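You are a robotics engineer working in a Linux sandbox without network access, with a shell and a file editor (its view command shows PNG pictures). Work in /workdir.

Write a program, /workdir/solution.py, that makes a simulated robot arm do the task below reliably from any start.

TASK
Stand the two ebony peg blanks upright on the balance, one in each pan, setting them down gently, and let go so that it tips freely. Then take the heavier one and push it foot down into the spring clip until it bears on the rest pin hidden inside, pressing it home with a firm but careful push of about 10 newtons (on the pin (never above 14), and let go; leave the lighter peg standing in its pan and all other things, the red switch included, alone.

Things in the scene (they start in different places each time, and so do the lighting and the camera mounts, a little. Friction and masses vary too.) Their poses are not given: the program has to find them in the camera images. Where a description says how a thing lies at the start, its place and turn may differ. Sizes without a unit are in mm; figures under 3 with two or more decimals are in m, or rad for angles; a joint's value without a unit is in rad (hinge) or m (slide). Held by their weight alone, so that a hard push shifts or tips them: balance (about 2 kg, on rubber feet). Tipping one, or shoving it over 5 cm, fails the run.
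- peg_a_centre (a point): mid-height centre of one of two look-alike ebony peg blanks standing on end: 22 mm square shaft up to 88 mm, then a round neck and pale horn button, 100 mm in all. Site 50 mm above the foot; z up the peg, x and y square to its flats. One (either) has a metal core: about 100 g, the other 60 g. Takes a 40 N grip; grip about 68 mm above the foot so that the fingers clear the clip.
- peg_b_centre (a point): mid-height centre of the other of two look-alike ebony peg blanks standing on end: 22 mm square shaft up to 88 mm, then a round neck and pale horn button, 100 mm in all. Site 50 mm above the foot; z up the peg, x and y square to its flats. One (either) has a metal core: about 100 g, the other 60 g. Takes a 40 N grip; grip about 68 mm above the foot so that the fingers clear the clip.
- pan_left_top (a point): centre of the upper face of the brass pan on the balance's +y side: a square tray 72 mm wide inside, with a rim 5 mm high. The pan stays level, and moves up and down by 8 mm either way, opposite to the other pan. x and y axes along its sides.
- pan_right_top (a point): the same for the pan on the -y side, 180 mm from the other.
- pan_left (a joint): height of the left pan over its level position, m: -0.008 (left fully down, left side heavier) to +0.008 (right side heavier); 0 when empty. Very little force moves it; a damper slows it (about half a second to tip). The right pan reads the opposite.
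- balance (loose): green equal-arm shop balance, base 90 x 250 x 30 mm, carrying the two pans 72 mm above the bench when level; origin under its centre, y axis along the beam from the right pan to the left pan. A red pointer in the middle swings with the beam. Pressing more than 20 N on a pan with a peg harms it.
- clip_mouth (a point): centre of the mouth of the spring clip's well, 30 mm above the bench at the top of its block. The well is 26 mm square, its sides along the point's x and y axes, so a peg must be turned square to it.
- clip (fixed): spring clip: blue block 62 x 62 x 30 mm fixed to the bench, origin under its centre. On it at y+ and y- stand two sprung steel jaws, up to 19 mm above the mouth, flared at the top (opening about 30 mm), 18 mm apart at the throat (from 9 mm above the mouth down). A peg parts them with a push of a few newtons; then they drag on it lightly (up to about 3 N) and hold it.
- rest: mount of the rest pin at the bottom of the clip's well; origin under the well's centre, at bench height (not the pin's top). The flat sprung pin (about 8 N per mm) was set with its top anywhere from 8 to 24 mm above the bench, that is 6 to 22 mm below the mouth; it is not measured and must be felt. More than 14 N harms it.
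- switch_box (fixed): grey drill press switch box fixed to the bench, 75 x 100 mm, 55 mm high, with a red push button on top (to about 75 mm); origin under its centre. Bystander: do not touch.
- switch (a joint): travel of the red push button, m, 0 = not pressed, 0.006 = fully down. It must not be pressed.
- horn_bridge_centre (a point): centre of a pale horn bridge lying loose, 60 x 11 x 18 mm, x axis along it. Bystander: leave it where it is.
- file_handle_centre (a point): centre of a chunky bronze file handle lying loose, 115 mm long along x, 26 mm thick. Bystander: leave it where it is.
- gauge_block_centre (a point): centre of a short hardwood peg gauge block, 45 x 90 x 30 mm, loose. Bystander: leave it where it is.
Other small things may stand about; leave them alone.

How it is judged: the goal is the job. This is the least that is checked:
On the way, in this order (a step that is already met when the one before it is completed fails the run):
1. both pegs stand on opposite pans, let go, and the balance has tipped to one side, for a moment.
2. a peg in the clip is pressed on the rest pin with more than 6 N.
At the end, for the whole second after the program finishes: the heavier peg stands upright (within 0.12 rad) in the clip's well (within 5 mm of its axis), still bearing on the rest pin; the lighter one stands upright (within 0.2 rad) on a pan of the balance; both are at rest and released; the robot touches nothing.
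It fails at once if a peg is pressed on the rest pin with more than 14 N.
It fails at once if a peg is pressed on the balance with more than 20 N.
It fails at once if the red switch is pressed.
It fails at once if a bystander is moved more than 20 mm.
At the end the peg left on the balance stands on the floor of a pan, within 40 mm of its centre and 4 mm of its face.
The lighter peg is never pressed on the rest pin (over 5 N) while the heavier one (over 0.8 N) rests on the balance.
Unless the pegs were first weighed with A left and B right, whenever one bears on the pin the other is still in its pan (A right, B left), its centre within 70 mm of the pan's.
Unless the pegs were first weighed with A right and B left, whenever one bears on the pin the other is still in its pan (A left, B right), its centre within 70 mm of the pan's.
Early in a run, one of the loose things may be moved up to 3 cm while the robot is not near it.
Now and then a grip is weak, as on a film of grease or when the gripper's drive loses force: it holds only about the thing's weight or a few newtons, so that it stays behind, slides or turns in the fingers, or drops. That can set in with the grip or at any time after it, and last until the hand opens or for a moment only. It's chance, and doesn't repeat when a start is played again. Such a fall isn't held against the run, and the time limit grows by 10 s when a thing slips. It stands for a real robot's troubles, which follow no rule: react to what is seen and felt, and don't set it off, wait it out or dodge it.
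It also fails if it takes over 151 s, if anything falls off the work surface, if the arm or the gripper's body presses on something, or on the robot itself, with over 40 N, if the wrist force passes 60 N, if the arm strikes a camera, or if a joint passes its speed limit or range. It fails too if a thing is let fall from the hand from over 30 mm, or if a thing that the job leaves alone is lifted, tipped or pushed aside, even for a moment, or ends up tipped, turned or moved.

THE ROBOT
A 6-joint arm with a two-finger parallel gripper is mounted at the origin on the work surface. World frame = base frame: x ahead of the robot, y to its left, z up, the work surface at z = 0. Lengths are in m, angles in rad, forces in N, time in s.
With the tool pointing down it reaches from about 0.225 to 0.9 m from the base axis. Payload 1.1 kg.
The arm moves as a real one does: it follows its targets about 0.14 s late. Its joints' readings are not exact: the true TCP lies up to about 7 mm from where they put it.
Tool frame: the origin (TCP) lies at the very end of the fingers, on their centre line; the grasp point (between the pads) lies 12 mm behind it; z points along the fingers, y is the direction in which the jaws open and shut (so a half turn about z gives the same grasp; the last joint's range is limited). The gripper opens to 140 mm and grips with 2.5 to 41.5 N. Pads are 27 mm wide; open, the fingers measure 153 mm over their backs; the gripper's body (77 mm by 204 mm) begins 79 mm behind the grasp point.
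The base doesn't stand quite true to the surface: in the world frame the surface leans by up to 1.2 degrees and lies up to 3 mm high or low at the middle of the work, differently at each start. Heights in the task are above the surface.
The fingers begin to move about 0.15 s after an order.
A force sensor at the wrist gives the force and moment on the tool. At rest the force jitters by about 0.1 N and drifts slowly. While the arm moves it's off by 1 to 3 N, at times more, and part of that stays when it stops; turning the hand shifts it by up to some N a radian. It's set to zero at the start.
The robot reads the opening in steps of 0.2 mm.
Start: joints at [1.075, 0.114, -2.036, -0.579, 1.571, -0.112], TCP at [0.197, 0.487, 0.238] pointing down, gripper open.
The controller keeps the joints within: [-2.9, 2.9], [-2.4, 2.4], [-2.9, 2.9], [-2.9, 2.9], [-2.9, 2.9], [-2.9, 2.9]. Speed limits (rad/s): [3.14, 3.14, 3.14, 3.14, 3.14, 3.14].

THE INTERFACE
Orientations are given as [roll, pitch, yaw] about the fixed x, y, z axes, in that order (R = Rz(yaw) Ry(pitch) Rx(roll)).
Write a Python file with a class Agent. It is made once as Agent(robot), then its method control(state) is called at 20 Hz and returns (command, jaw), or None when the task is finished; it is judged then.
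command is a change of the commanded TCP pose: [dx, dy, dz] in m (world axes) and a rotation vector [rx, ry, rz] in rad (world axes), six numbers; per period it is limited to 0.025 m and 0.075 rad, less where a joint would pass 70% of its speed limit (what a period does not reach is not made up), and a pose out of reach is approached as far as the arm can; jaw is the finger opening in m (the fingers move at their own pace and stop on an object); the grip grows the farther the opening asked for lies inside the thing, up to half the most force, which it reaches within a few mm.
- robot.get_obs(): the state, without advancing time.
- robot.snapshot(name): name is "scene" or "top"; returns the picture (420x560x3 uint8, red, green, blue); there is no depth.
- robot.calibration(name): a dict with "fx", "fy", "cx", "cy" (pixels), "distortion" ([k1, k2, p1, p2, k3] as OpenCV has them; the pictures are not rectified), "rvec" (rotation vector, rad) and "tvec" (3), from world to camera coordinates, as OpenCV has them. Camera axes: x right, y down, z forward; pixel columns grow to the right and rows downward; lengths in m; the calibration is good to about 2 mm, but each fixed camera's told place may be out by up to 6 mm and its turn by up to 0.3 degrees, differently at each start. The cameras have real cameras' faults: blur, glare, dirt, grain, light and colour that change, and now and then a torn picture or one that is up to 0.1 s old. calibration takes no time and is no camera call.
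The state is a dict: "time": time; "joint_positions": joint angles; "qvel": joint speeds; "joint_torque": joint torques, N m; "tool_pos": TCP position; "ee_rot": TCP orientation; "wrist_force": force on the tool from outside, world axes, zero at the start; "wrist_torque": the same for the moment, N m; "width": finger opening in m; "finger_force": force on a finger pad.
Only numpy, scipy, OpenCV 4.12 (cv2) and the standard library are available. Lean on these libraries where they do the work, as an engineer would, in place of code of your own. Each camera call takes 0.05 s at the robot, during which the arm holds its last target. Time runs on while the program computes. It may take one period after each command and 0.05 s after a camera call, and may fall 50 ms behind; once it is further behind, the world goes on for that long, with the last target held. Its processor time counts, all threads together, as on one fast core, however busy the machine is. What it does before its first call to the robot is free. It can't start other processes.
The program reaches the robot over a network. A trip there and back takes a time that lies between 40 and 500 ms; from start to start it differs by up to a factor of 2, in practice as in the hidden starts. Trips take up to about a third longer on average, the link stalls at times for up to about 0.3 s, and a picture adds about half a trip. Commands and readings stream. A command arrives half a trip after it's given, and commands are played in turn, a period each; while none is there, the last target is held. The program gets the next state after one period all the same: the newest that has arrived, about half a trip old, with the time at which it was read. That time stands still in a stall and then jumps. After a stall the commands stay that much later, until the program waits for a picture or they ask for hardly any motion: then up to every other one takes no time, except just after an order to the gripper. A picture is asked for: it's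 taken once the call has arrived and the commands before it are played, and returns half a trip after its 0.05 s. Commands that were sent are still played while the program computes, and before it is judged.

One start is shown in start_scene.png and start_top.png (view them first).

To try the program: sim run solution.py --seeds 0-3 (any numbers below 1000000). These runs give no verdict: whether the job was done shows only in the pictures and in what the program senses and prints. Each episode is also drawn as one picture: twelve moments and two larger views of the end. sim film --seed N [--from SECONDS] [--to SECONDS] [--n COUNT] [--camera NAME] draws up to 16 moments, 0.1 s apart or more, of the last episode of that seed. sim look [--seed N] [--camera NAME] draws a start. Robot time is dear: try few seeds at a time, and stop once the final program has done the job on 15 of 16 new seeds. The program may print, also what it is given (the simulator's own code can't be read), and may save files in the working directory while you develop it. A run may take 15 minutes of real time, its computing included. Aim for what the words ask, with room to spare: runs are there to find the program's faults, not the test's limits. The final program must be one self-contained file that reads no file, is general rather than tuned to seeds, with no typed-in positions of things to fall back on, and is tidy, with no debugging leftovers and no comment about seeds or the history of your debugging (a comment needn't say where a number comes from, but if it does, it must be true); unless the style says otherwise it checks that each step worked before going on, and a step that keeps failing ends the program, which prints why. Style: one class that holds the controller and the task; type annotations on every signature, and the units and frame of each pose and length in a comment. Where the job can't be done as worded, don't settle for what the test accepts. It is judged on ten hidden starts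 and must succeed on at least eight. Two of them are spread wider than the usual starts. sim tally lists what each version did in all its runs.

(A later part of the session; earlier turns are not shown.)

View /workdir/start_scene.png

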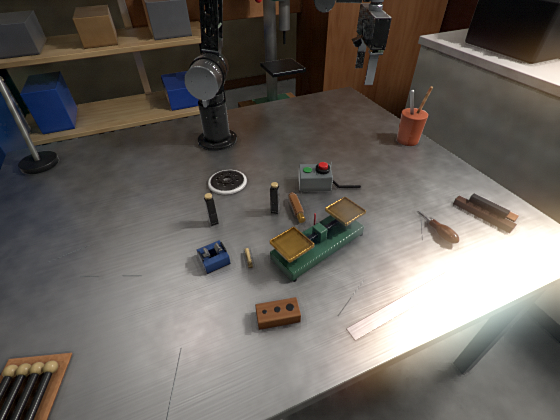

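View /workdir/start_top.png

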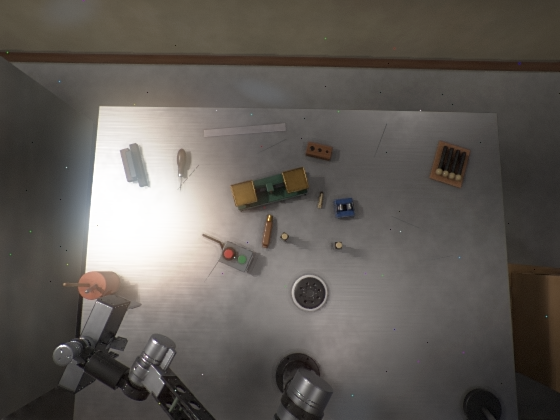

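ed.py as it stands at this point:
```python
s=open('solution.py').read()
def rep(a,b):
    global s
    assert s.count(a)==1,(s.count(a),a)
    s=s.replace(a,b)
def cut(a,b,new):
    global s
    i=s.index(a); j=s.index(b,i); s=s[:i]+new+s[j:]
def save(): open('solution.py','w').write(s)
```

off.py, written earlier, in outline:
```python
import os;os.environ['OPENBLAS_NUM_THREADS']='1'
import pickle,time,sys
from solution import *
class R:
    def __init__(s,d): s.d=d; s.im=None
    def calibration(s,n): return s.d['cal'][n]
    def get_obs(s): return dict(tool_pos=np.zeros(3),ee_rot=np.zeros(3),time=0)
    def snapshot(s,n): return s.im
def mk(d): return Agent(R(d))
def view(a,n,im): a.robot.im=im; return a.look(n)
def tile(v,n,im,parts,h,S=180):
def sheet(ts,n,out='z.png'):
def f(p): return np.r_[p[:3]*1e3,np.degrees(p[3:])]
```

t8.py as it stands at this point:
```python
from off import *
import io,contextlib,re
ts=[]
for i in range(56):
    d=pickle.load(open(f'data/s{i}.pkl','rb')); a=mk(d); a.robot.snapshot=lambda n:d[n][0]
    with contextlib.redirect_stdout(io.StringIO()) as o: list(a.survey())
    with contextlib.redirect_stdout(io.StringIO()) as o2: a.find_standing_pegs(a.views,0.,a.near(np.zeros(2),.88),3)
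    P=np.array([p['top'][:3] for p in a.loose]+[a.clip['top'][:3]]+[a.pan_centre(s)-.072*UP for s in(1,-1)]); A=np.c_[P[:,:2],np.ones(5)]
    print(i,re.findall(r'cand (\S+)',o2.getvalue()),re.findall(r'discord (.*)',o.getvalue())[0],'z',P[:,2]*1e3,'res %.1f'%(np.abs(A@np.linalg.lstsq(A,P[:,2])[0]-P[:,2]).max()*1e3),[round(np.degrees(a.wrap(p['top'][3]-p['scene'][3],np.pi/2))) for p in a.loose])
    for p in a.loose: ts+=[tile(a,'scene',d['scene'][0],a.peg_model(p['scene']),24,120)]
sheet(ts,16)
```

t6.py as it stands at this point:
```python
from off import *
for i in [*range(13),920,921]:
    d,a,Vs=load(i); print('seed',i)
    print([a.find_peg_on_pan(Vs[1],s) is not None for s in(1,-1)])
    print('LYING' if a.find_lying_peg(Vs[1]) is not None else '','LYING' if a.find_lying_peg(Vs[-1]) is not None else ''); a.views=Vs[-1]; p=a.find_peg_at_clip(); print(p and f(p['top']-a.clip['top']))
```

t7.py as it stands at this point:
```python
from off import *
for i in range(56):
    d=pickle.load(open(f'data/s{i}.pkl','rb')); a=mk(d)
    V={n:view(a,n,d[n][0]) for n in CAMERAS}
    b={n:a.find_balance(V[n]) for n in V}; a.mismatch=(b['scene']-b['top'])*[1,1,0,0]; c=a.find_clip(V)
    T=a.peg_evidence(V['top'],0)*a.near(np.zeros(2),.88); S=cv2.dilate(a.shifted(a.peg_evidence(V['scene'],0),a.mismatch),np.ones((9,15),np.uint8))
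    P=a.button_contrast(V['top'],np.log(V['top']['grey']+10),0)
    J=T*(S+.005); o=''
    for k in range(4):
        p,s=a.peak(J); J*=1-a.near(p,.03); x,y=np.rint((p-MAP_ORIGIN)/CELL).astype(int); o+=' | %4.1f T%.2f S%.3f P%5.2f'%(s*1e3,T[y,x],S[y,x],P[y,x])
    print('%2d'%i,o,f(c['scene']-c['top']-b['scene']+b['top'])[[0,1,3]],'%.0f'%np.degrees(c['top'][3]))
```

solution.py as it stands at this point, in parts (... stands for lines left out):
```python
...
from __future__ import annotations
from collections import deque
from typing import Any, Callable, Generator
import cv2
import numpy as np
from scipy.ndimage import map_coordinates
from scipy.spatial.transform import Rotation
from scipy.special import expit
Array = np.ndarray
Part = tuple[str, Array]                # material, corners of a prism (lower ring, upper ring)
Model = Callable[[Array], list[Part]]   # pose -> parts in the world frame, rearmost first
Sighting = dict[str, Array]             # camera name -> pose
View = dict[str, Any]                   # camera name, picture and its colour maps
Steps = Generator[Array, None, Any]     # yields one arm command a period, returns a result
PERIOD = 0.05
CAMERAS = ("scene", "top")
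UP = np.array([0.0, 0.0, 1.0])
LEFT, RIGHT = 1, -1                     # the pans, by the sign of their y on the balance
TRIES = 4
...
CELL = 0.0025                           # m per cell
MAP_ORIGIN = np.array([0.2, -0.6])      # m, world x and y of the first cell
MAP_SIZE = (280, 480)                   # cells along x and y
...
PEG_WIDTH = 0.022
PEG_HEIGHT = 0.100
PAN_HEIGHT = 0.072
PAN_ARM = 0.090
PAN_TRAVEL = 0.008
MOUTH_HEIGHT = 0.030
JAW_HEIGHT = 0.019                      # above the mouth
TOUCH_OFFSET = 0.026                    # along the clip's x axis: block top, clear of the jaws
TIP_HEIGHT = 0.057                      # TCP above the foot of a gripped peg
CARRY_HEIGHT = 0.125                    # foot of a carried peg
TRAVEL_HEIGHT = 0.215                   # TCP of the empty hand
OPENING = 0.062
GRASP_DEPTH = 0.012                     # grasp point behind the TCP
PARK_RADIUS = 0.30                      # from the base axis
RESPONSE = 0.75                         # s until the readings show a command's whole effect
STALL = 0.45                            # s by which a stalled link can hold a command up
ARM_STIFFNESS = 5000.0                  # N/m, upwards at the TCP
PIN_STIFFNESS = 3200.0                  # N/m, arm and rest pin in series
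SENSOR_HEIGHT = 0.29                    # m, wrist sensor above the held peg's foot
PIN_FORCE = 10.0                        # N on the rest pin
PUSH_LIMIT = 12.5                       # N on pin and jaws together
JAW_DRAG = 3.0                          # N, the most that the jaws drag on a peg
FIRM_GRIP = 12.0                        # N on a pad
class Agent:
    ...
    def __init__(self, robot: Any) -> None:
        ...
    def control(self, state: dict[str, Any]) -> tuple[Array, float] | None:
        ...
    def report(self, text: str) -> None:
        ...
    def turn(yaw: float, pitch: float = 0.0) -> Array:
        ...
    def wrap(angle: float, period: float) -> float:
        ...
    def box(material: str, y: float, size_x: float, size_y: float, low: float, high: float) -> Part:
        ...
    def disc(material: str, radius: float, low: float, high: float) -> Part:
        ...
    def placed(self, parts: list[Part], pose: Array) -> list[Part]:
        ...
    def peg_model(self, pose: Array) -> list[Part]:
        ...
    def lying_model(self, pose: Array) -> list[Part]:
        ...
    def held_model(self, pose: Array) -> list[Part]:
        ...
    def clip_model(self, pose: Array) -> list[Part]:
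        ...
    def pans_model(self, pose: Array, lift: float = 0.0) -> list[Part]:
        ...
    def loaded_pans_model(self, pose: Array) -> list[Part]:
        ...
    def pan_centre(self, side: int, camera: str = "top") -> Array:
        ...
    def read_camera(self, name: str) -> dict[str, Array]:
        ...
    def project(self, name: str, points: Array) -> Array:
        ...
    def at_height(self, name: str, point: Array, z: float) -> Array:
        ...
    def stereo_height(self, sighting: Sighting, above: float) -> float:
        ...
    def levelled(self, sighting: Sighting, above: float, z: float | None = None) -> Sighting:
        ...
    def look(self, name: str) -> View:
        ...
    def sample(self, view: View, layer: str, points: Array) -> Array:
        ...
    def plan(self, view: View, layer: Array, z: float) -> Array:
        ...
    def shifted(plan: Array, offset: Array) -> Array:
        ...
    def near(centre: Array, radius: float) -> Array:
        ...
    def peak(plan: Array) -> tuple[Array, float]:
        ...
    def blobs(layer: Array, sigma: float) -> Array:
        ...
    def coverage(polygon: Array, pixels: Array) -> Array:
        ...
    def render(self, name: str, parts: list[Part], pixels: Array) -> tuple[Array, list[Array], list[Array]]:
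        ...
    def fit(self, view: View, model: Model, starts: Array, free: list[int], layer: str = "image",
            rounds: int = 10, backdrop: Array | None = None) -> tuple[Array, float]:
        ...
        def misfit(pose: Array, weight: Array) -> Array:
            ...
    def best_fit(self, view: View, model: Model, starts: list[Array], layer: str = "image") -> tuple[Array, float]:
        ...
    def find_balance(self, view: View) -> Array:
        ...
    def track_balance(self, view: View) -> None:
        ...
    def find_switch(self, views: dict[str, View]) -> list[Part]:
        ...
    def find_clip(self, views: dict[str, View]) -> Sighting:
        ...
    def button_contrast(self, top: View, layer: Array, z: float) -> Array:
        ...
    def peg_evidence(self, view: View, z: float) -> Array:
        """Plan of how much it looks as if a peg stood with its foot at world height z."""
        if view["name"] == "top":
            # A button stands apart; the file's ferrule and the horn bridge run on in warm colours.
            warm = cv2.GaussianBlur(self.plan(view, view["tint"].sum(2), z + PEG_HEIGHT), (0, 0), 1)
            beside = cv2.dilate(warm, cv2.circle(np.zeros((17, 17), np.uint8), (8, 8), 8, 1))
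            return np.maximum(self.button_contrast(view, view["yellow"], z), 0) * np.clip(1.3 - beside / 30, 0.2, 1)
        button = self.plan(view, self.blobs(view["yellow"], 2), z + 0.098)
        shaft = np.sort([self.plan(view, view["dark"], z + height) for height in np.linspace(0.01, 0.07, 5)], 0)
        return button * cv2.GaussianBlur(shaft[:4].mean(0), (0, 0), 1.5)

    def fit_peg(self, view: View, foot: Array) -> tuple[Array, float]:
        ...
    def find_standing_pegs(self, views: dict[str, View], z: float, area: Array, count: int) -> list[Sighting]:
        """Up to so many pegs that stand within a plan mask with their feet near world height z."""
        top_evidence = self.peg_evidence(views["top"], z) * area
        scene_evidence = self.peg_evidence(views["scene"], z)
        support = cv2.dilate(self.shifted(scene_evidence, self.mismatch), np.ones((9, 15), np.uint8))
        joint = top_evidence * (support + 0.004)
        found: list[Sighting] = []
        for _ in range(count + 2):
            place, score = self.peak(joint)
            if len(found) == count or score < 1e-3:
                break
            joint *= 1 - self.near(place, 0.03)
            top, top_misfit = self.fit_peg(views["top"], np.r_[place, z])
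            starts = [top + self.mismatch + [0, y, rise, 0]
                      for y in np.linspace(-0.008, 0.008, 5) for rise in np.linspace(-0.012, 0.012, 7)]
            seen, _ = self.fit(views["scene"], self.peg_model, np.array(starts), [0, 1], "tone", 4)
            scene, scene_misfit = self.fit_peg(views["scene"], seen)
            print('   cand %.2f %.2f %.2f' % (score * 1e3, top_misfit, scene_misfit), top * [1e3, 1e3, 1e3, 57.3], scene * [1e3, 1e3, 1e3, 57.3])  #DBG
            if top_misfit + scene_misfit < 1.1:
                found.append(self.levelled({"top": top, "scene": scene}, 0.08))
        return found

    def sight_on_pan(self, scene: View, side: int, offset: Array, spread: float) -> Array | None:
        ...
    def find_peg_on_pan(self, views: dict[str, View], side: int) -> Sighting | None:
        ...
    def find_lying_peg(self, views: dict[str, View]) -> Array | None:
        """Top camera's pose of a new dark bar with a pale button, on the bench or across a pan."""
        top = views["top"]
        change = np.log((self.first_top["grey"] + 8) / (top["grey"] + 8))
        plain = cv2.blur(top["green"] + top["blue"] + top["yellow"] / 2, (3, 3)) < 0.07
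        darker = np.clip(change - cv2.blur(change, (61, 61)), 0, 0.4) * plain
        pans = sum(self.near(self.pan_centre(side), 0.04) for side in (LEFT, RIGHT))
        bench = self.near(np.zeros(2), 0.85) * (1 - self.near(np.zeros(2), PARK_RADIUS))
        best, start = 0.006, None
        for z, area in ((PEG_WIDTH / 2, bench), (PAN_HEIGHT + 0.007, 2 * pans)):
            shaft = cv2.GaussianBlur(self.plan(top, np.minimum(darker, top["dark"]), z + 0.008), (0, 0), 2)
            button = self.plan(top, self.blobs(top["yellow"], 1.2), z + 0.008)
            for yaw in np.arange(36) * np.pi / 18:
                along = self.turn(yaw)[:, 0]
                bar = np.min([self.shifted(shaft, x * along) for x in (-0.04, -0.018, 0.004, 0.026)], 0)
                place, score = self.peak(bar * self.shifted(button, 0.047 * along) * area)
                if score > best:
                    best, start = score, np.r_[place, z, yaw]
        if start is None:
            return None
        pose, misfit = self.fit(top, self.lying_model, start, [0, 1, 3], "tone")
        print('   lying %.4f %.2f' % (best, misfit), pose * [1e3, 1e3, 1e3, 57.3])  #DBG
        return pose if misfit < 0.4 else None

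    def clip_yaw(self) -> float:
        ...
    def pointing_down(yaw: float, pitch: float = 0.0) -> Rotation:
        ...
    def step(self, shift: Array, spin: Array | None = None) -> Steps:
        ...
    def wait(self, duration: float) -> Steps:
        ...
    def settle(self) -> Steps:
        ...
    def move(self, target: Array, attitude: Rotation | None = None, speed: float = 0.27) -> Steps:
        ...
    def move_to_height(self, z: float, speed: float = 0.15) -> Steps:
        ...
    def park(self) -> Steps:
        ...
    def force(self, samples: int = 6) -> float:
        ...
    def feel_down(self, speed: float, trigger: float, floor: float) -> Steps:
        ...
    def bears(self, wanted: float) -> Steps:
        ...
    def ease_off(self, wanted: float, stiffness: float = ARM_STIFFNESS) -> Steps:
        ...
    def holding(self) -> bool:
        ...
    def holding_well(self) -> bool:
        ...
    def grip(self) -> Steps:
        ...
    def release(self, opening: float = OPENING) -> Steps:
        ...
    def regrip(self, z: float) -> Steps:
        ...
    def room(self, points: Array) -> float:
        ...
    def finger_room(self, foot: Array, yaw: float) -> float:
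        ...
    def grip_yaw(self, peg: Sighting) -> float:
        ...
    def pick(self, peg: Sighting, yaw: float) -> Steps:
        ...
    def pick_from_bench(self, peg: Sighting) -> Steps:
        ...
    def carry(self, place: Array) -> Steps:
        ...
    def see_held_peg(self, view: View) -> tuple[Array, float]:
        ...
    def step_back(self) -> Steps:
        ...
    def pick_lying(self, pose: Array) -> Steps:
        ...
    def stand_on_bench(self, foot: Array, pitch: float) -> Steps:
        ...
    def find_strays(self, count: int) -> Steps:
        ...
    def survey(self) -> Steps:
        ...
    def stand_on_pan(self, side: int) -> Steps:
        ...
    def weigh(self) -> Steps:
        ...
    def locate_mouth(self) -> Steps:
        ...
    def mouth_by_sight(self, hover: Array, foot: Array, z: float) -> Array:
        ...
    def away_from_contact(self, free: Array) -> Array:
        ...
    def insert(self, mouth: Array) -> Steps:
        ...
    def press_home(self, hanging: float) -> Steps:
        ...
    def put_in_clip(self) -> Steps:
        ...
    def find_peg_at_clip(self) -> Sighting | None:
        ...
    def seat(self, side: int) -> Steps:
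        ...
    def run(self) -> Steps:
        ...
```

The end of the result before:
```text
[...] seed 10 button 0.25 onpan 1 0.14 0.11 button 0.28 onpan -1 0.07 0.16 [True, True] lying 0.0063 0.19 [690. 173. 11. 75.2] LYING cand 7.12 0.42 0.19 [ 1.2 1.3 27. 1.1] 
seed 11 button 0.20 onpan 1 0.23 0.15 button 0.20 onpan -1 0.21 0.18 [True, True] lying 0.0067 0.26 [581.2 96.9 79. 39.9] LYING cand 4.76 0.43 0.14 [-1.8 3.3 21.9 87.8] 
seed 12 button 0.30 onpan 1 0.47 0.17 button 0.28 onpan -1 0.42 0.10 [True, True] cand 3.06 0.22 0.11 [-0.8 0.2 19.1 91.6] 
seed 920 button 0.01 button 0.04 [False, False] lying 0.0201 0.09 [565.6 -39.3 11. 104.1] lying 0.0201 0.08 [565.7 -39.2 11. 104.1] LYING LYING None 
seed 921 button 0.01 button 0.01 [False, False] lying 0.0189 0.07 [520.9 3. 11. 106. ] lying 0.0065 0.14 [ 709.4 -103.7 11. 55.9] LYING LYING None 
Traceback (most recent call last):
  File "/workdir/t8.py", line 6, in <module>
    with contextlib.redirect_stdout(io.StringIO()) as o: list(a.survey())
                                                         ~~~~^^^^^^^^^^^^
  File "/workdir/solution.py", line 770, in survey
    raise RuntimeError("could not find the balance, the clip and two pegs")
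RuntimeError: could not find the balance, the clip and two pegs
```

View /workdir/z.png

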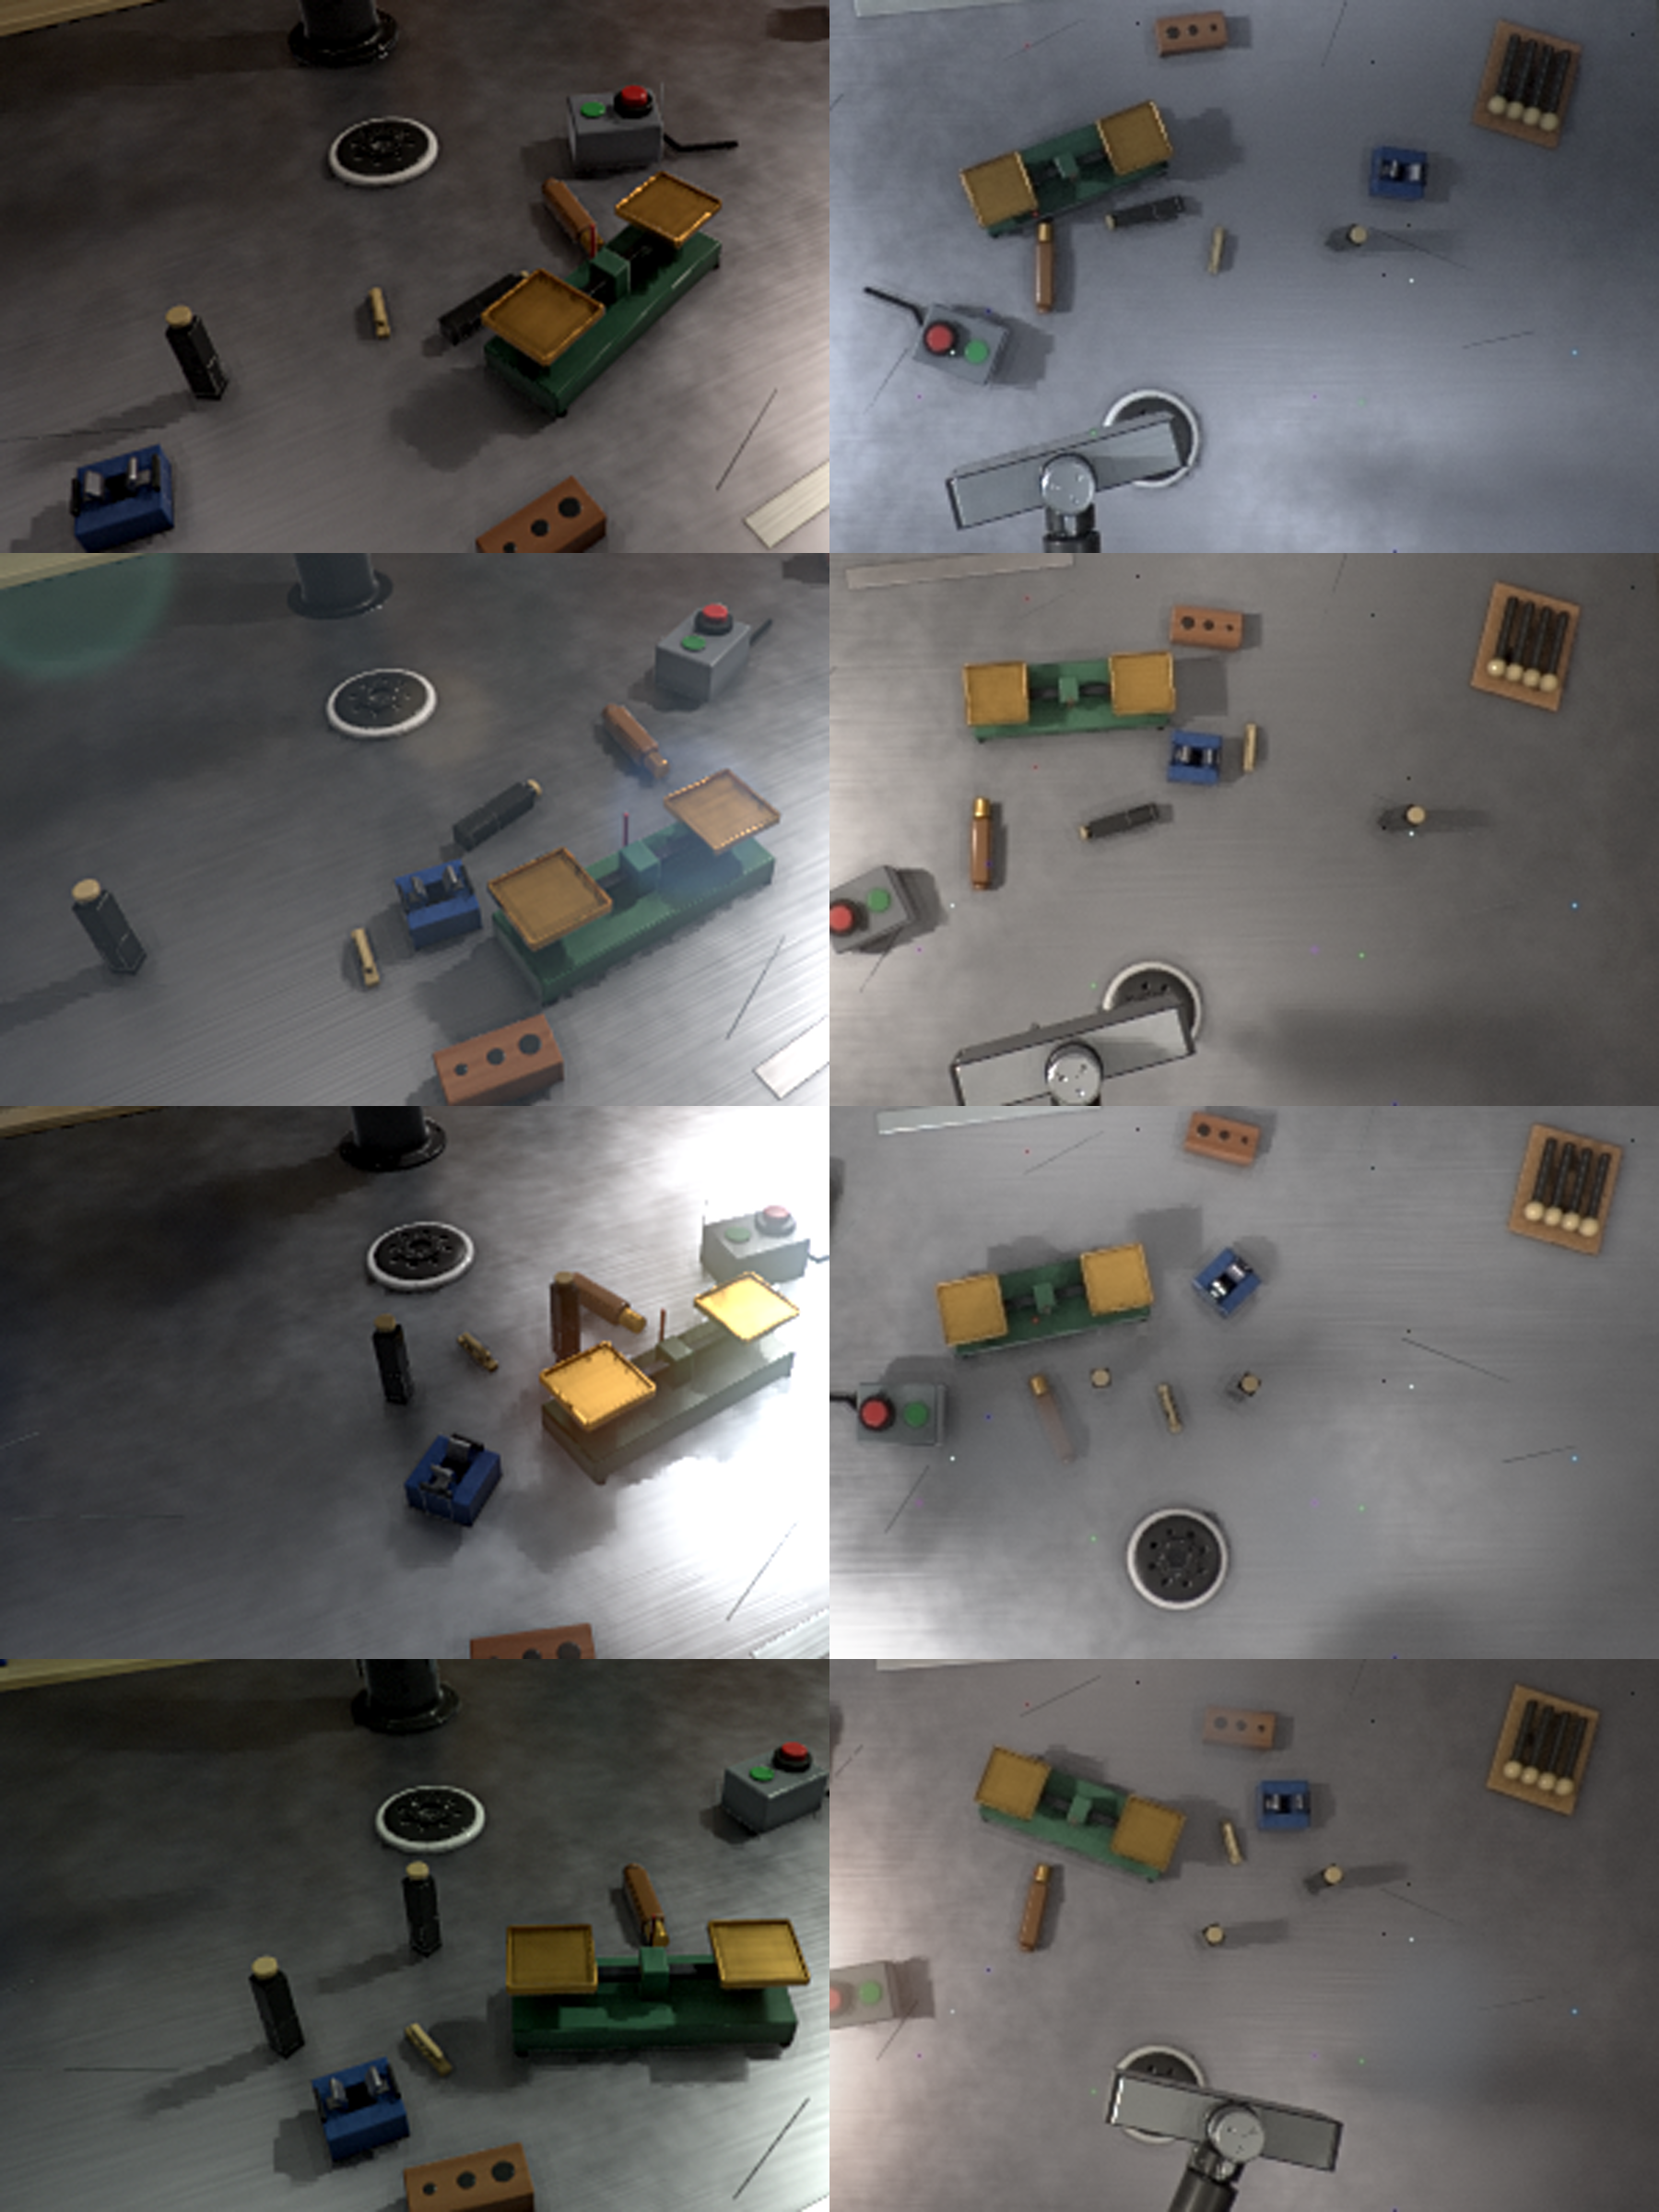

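```bash
cd /workdir; python3 - <<'E'
from ed import *
cut("            starts = [top + self.mismatch + [0, y, rise","            print('   cand",'''            seen, _ = self.peak(scene_evidence * self.near(top + self.mismatch, 0.02))
            scene, scene_misfit = self.fit_peg(views["scene"], np.r_[seen, z])
''')
rep("best, start = 0.006, None","best, start = 0.011, None")
save()
from off import *
ts=[]
for i in(39,30):
    d=pickle.load(open(f'data/s{i}.pkl','rb'))
    ts+=[cv2.resize(d['scene'][0][130:330,70:370,::-1],None,fx=3,fy=3,interpolation=2),cv2.resize(d['top'][0][130:330,190:490,::-1],None,fx=3,fy=3,interpolation=2)]
    a=mk(d); a.robot.snapshot=lambda n:d[n][0]; next(a.survey())
sheet(ts,2)
E
```

View /workdir/z.png

```text
   cand 5.74 0.10 0.07 [ 600.1 -105.6    0.    47.1] [ 606.2 -101.1    0.    52.6]
   cand 2.61 0.18 0.24 [ 412.5 -119.8    0.    36.8] [ 422.  -116.9    0.    27.1]
   cand 1.70 0.28 0.24 [433.6 -66.1   0.   42.9] [443.7 -61.7   0.   42. ]
```

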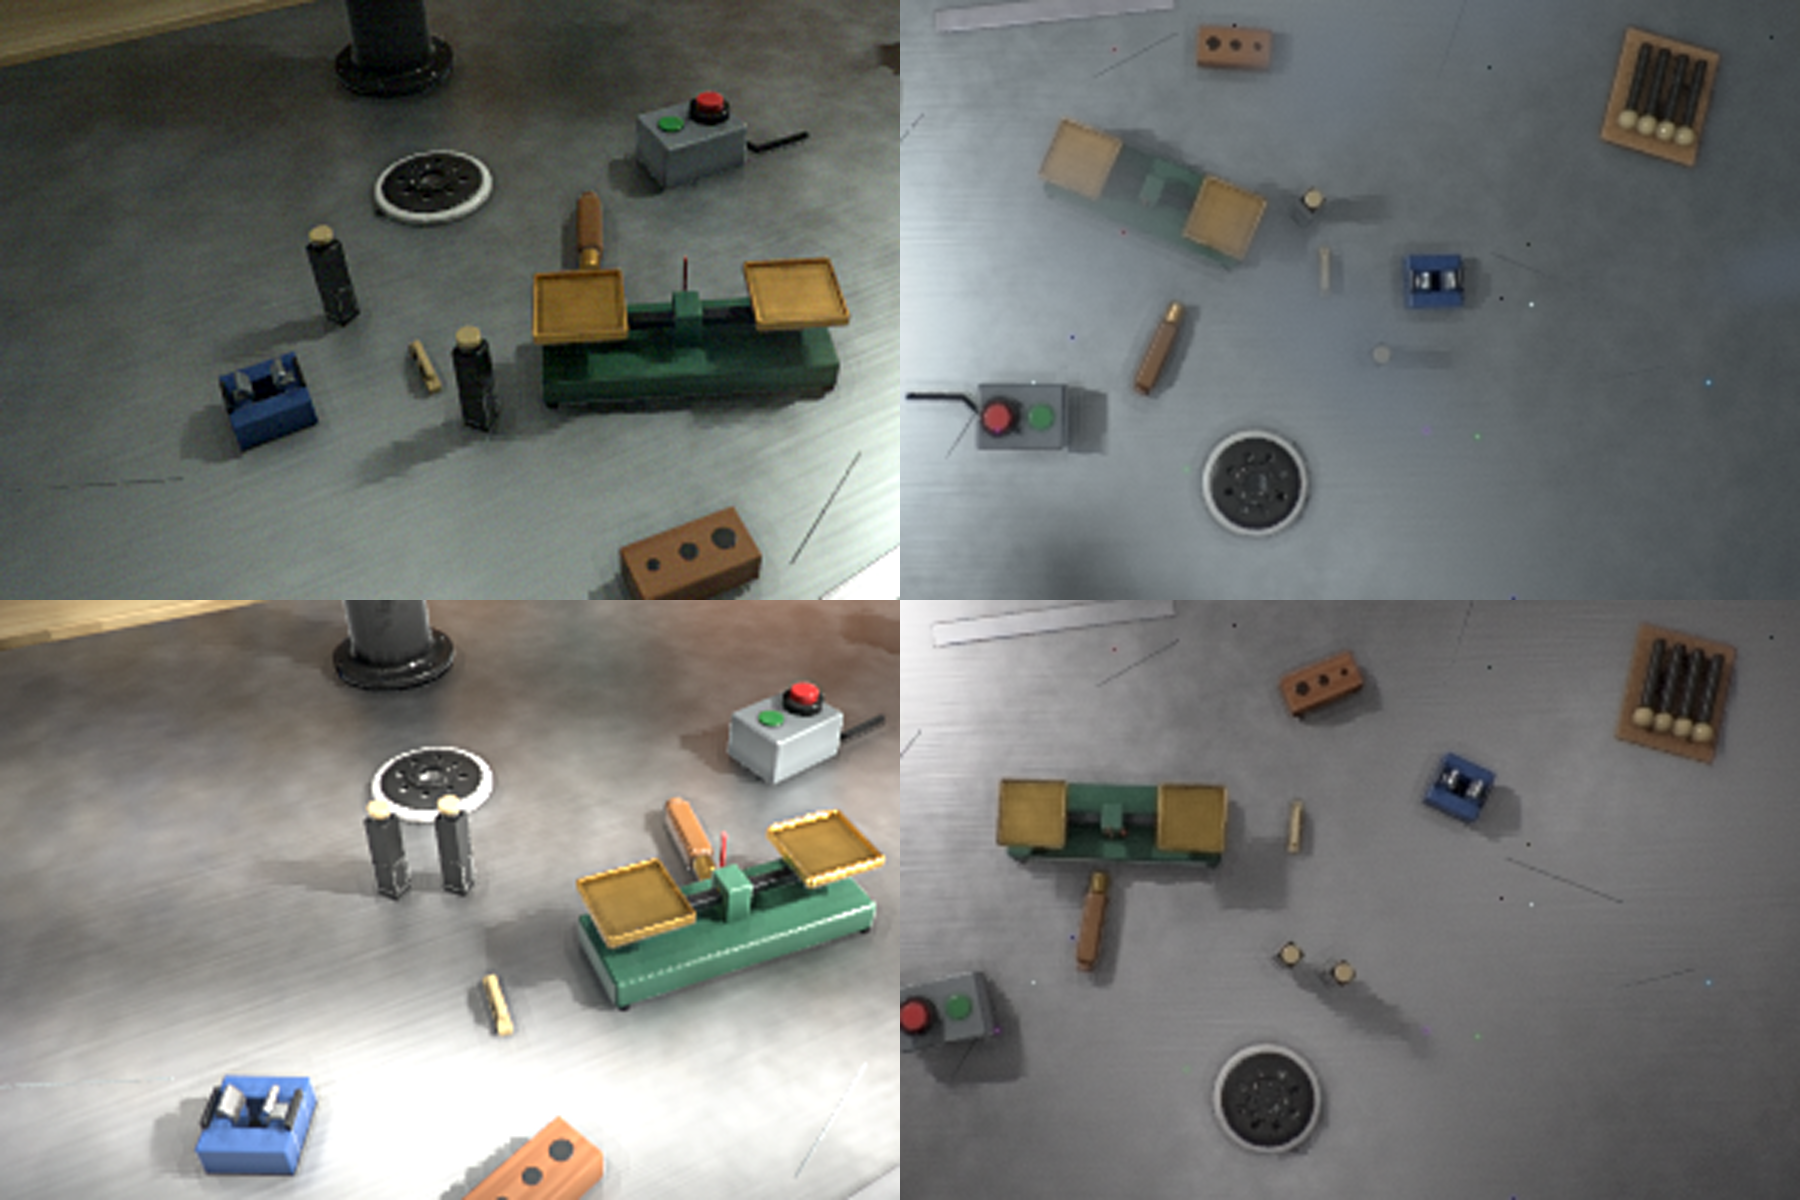

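```bash
cd /workdir; python3 - <<'E'
from ed import *
cut("            warm = cv2.GaussianBlur(self.plan(view, view[\"tint\"]","        button = self.plan(view, self.blobs",'''            warmth = view["tint"].sum(2) / 100
            warm = cv2.GaussianBlur(self.plan(view, warmth, z + PEG_HEIGHT), (0, 0), 1)
            beside = cv2.dilate(warm, cv2.circle(np.zeros((17, 17), np.uint8), (8, 8), 8, 1))
            spot = np.sqrt(np.maximum(self.button_contrast(view, warmth, z), 0))
            return spot * np.clip(1.3 - beside / 0.3, 0.2, 1)
''')
rep("score < 1e-3","score < 0.005")
save()
E
python3 t8.py; python3 t6.py | sed 's/\(cand [^[]*\).*/\1/' | grep -v 'button\|onpan'| tr '\n' ' ' | sed 's/seed/\nseed/g;s/  */ /g'
```

```text
0 ['21.07', '18.77'] [ 6.2 -6.8  0.  -1.3] z [-1.1  1.6 -2.3  4.1  0.2] res 0.9 [4, -13]
1 ['18.71', '13.40'] [ 1.  -1.5  0.  -0.3] z [ 5.8  4.1 -1.6  2.   1.3] res 1.3 [11, 7]
2 ['19.05', '14.71', '8.36'] [4.2 1.6 0.  0.9] z [-3.6 -2.7 -1.4  2.7  0.1] res 0.4 [18, -2]
3 ['21.60', '20.07', '11.96'] [-0.6  3.1  0.  -0.9] z [-4.2 -2.1 -0.4  1.2 -0.6] res 0.4 [3, 10]
4 ['21.00', '19.36'] [ 1.9 -6.6  0.   0.6] z [ 3.6  2.5 -1.7  1.9  1.3] res 1.3 [-21, 8]
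5 ['15.75', '9.65'] [ 4.3 -3.   0.  -0.6] z [-3.4  0.8 -2.4  4.1  0.5] res 0.3 [-4, -9]
6 ['21.15', '18.35'] [ 0.3 -1.3  0.  -0.9] z [ 1.7  0.6 -0.9  1.9 -0.3] res 1.1 [3, 17]
7 ['16.30', '15.52'] [ 3.5 -4.6  0.   0.4] z [-0.9 -2.9 -2.2  3.5  0.8] res 0.2 [18, 10]
8 ['20.97', '20.66'] [-2.1  2.7  0.   0.7] z [ 2.   2.8  0.   0.4 -0.5] res 0.7 [17, 3]
9 ['17.87', '14.33'] [-1.6 -0.8  0.   0.6] z [ 3.5  2.6  1.2 -1.7 -0.6] res 0.1 [14, -15]
10 ['25.03', '21.39'] [ 5.2 -4.4  0.   0.9] z [-0.8 -1.  -3.7  4.6  2.8] res 1.4 [-2, -3]
11 ['19.65', '15.78', '6.94'] [-2.2  0.9  0.   1. ] z [ 1.6  1.7  0.8 -0.9 -0.7] res 1.0 [3, 12]
12 ['17.00', '14.02'] [-2.9 -1.2  0.   1.2] z [-0.2 -1.6  1.2 -1.8 -0.4] res 0.3 [-8, 27]
13 ['17.58', '13.45'] [-0.   1.2  0.   0.8] z [ 1.1  1.9  0.6 -0.6 -0.7] res 0.7 [-16, 3]
14 ['11.69', '9.73'] [-2.2 -1.1  0.   1.1] z [ 0.1 -1.   0.9 -1.5 -0.2] res 0.0 [1, 18]
15 ['18.25', '17.54'] [ 3.7 -3.   0.   0.4] z [-5.1 -0.6 -2.4  3.5  1.2] res 0.7 [7, 6]
16 ['17.37', '14.03'] [-3.8  2.5  0.  -0.4] z [ 0.6 -0.3 -0.5  0.7  0.1] res 0.6 [4, -8]
17 ['17.26', '16.46', '6.58'] [ 8.3 -0.9  0.   0.2] z [ 1.   3.1 -4.4  6.1  2.7] res 0.2 [18, 0]
18 ['19.23', '15.64'] [ 2.8 -2.7  0.  -0.5] z [-3.  -0.5 -2.   2.1  2. ] res 0.6 [5, -2]
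19 ['16.73', '13.07'] [ 4.6 -5.1  0.  -0.2] z [-2.5  2.5 -1.6  1.9  1.3] res 1.1 [0, 6]
20 ['22.75', '20.95'] [-7.6  1.1  0.  -0. ] z [ 0.8  1.7  3.2 -4.  -2.3] res 1.7 [-2, 7]
21 ['17.34', '16.03'] [ 0.5 -1.9  0.   0.9] z [ 4.3  6.5  0.4 -1.2  0.5] res 1.7 [-2, 8]
22 ['21.29', '10.99'] [ 2.3 -0.7  0.   0.8] z [ 0.4 -1.  -1.3  1.7  0.7] res 1.3 [1, 1]
23 ['21.49', '18.39', '6.85'] [-2.1 -0.2  0.   1.4] z [ 0.6  0.3  0.7 -0.8 -0.7] res 0.4 [3, 15]
24 ['18.00', '13.42'] [ 8.2 -2.6  0.   0.2] z [-4.4  2.2 -3.3  4.   2.6] res 1.0 [-10, 1]
25 ['18.51', '16.39'] [-6.4 -0.7  0.   1. ] z [ 5.2  7.7  2.4 -3.3 -1.4] res 0.3 [5, 20]
26 ['20.72', '20.44'] [-0.5  1.9  0.  -0. ] z [ 1.8  1.3 -1.8  2.8  0.8] res 0.8 [5, 14]
27 ['17.70', '16.56'] [ 6.5  1.6  0.  -0.3] z [ 0.2  3.4 -3.7  5.5  1.7] res 0.2 [19, 0]
28 ['17.11', '16.25'] [ 0.2  0.5  0.  -0.3] z [ 0.6 -0.6 -0.2  0.   0.3] res 0.6 [36, 22]
29 ['17.46', '13.67'] [-3.9 -0.6  0.   1.1] z [ 5.7  3.8  1.3 -2.8  0.2] res 1.1 [14, 23]
30 ['9.52', '9.34', '5.93'] [-8.2 -1.   0.   0.3] z [-21.8  -1.2   1.9  -2.5  -1.3] res 14.1 [-12, 10]
31 ['19.11', '17.90'] [ 4.7 -4.1  0.   0.3] z [-1.9 -1.  -0.8  1.   0.6] res 0.1 [23, -15]
32 ['17.49', '16.55'] [-1.4 -2.6  0.   1.3] z [ 1.7  0.6  2.2 -2.7 -1.8] res 0.5 [-1, 9]
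33 ['16.62', '12.85'] [-0.3 -2.4  0.   1.9] z [ 3.5  4.2 -0.3  0.1  0.5] res 1.1 [4, -6]
34 ['16.55', '15.80'] [ 4.8 -2.9  0.  -0.3] z [-1.   1.2 -3.2  3.6  2.7] res 1.3 [-3, -6]
35 ['19.13', '18.22', '7.81'] [ 2.6 -0.7  0.   0.2] z [ 1.5  0.4 -0.7  0.8  0.6] res 0.8 [2, 11]
36 ['20.19', '19.20'] [-4.   3.4  0.   1.2] z [ 2.2  1.3  0.7 -0.7 -0.7] res 0.6 [13, -3]
37 ['16.32', '13.95'] [-8.8  4.5  0.  -2.8] z [ 2.8  1.   3.2 -1.7 -4.9] res 3.3 [19, 23]
38 ['15.69', '13.91'] [-5.7 -1.7  0.   0.2] z [ 3.3  0.8  3.7 -5.3 -1.8] res 0.4 [4, 2]
39 ['20.93', '13.11'] [ 7.7 -1.   0.  -0.8] z [ 0.9 -3.8 -4.3  6.6  2. ] res 0.4 [-5, -6]
40 ['17.85', '15.52'] [ 3.8 -5.1  0.  -1.7] z [ 0.1  1.8 -3.2  6.8 -0.4] res 3.9 [11, 10]
41 ['17.68', '14.25'] [-9.  -1.9  0.  -0.2] z [ 3.9  0.1  3.7 -4.4 -2.9] res 0.7 [7, 20]
42 ['10.84', '8.31'] [ 3.  -3.9  0.   0. ] z [-0.   1.4 -1.9  2.5  1.2] res 0.2 [15, -31]
43 ['21.55', '17.23'] [-0.3 -5.   0.   0.4] z [ 1.   0.7 -0.6  0.2  1.1] res 1.0 [4, -35]
44 ['16.03', '14.77'] [-4.4 -0.4  0.   0.4] z [ 1.8 -2.4  1.9 -2.3 -1.5] res 0.8 [-2, 9]
45 ['22.06', '18.85', '5.24'] [ 5.  -5.1  0.  -1.2] z [-0.2 -0.3 -1.5  2.1  0.7] res 0.5 [5, 19]
46 ['21.62', '17.92'] [-5.2  0.4  0.   0.1] z [ 1.7  0.1  2.1 -2.6 -1.5] res 0.7 [14, 4]
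47 ['18.43', '17.56', '6.93'] [-0.1  1.5  0.   0.1] z [ 4.4  1.5  1.3 -1.8 -0.8] res 1.2 [1, -5]
48 ['19.11', '17.12'] [-1.  -1.3  0.   1.4] z [ 1.7  4.2  0.1  0.  -0.2] res 0.9 [-10, 26]
49 ['16.86', '15.98'] [ 9.  -4.1  0.   1.8] z [-0.3  1.  -5.2  7.4  2.7] res 1.2 [6, -23]
50 ['18.69', '17.96'] [ 4.8 -1.   0.  -1.8] z [-0.4 -0.1 -4.1  5.4  2.5] res 0.4 [2, 10]
51 ['17.30', '16.45'] [-0.5 -1.9  0.  -0.1] z [ 1.3  3.5  2.1 -2.8 -1.1] res 0.3 [24, 12]
52 ['22.94', '22.06'] [ 0.8 -0.   0.  -0.2] z [-1.5 -3.4 -1.   2.1 -0.3] res 0.5 [4, -3]
53 ['21.87', '18.70'] [ 0.3 -4.9  0.  -0.5] z [ 1.4  0.8 -2.1  2.3  1.8] res 1.0 [5, 13]
54 ['19.23', '18.16', '8.03'] [-1.5 -0.7  0.  -2. ] z [ 1.5  0.2  0.4 -0.3 -0.5] res 0.4 [11, 6]
55 ['12.07', '11.28'] [-1.7 -2.   0.   0.9] z [ 6.7  3.3  0.2 -0.4  0.1] res 1.3 [9, 8]

seed 0 [True, True] cand 21.76 0.16 0.37 [ 0.6 -1.9 14.8 -3.6] 
seed 1 [True, True] cand 12.24 0.16 0.29 [-0. -0.6 11.2 44.5] 
seed 2 [True, True] cand 22.50 0.26 0.21 [-0.8 -0.5 14.9 3.5] 
seed 3 [True, True] cand 19.84 0.11 0.47 [-0.8 0.1 12.5 92.1] 
seed 4 [True, True] cand 24.90 0.40 0.17 [ 0.4 1.6 15.6 92.9] 
seed 5 [True, True] cand 9.69 0.30 0.16 [-1.1 -0.7 22.3 5.8] 
seed 6 [True, True] cand 19.64 0.24 0.33 [ 0.2 -0.4 15.2 86. ] 
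seed 7 [True, True] cand 17.16 0.36 0.16 [-0.1 -0.2 12.4 90.5] 
seed 8 [True, True] cand 21.30 0.42 0.18 [-0.1 0.9 11. 0.8] 
seed 9 [True, True] None 
seed 10 [True, True] cand 24.21 0.42 0.21 [ 1.9 -0.3 20.8 94.5] 
seed 11 [True, True] cand 19.47 0.43 0.16 [ 0.2 1.4 13.4 87.8] 
seed 12 [True, True] cand 13.36 0.22 0.11 [-0.8 0.3 19.3 91.6] 
seed 920 [False, False] lying 0.0201 0.09 [565.6 -39.3 11. 104.1] lying 0.0201 0.08 [565.7 -39.2 11. 104.1] LYING LYING None 
seed 921 [False, False] lying 0.0189 0.07 [520.9 3. 11. 106. ] LYING None
```

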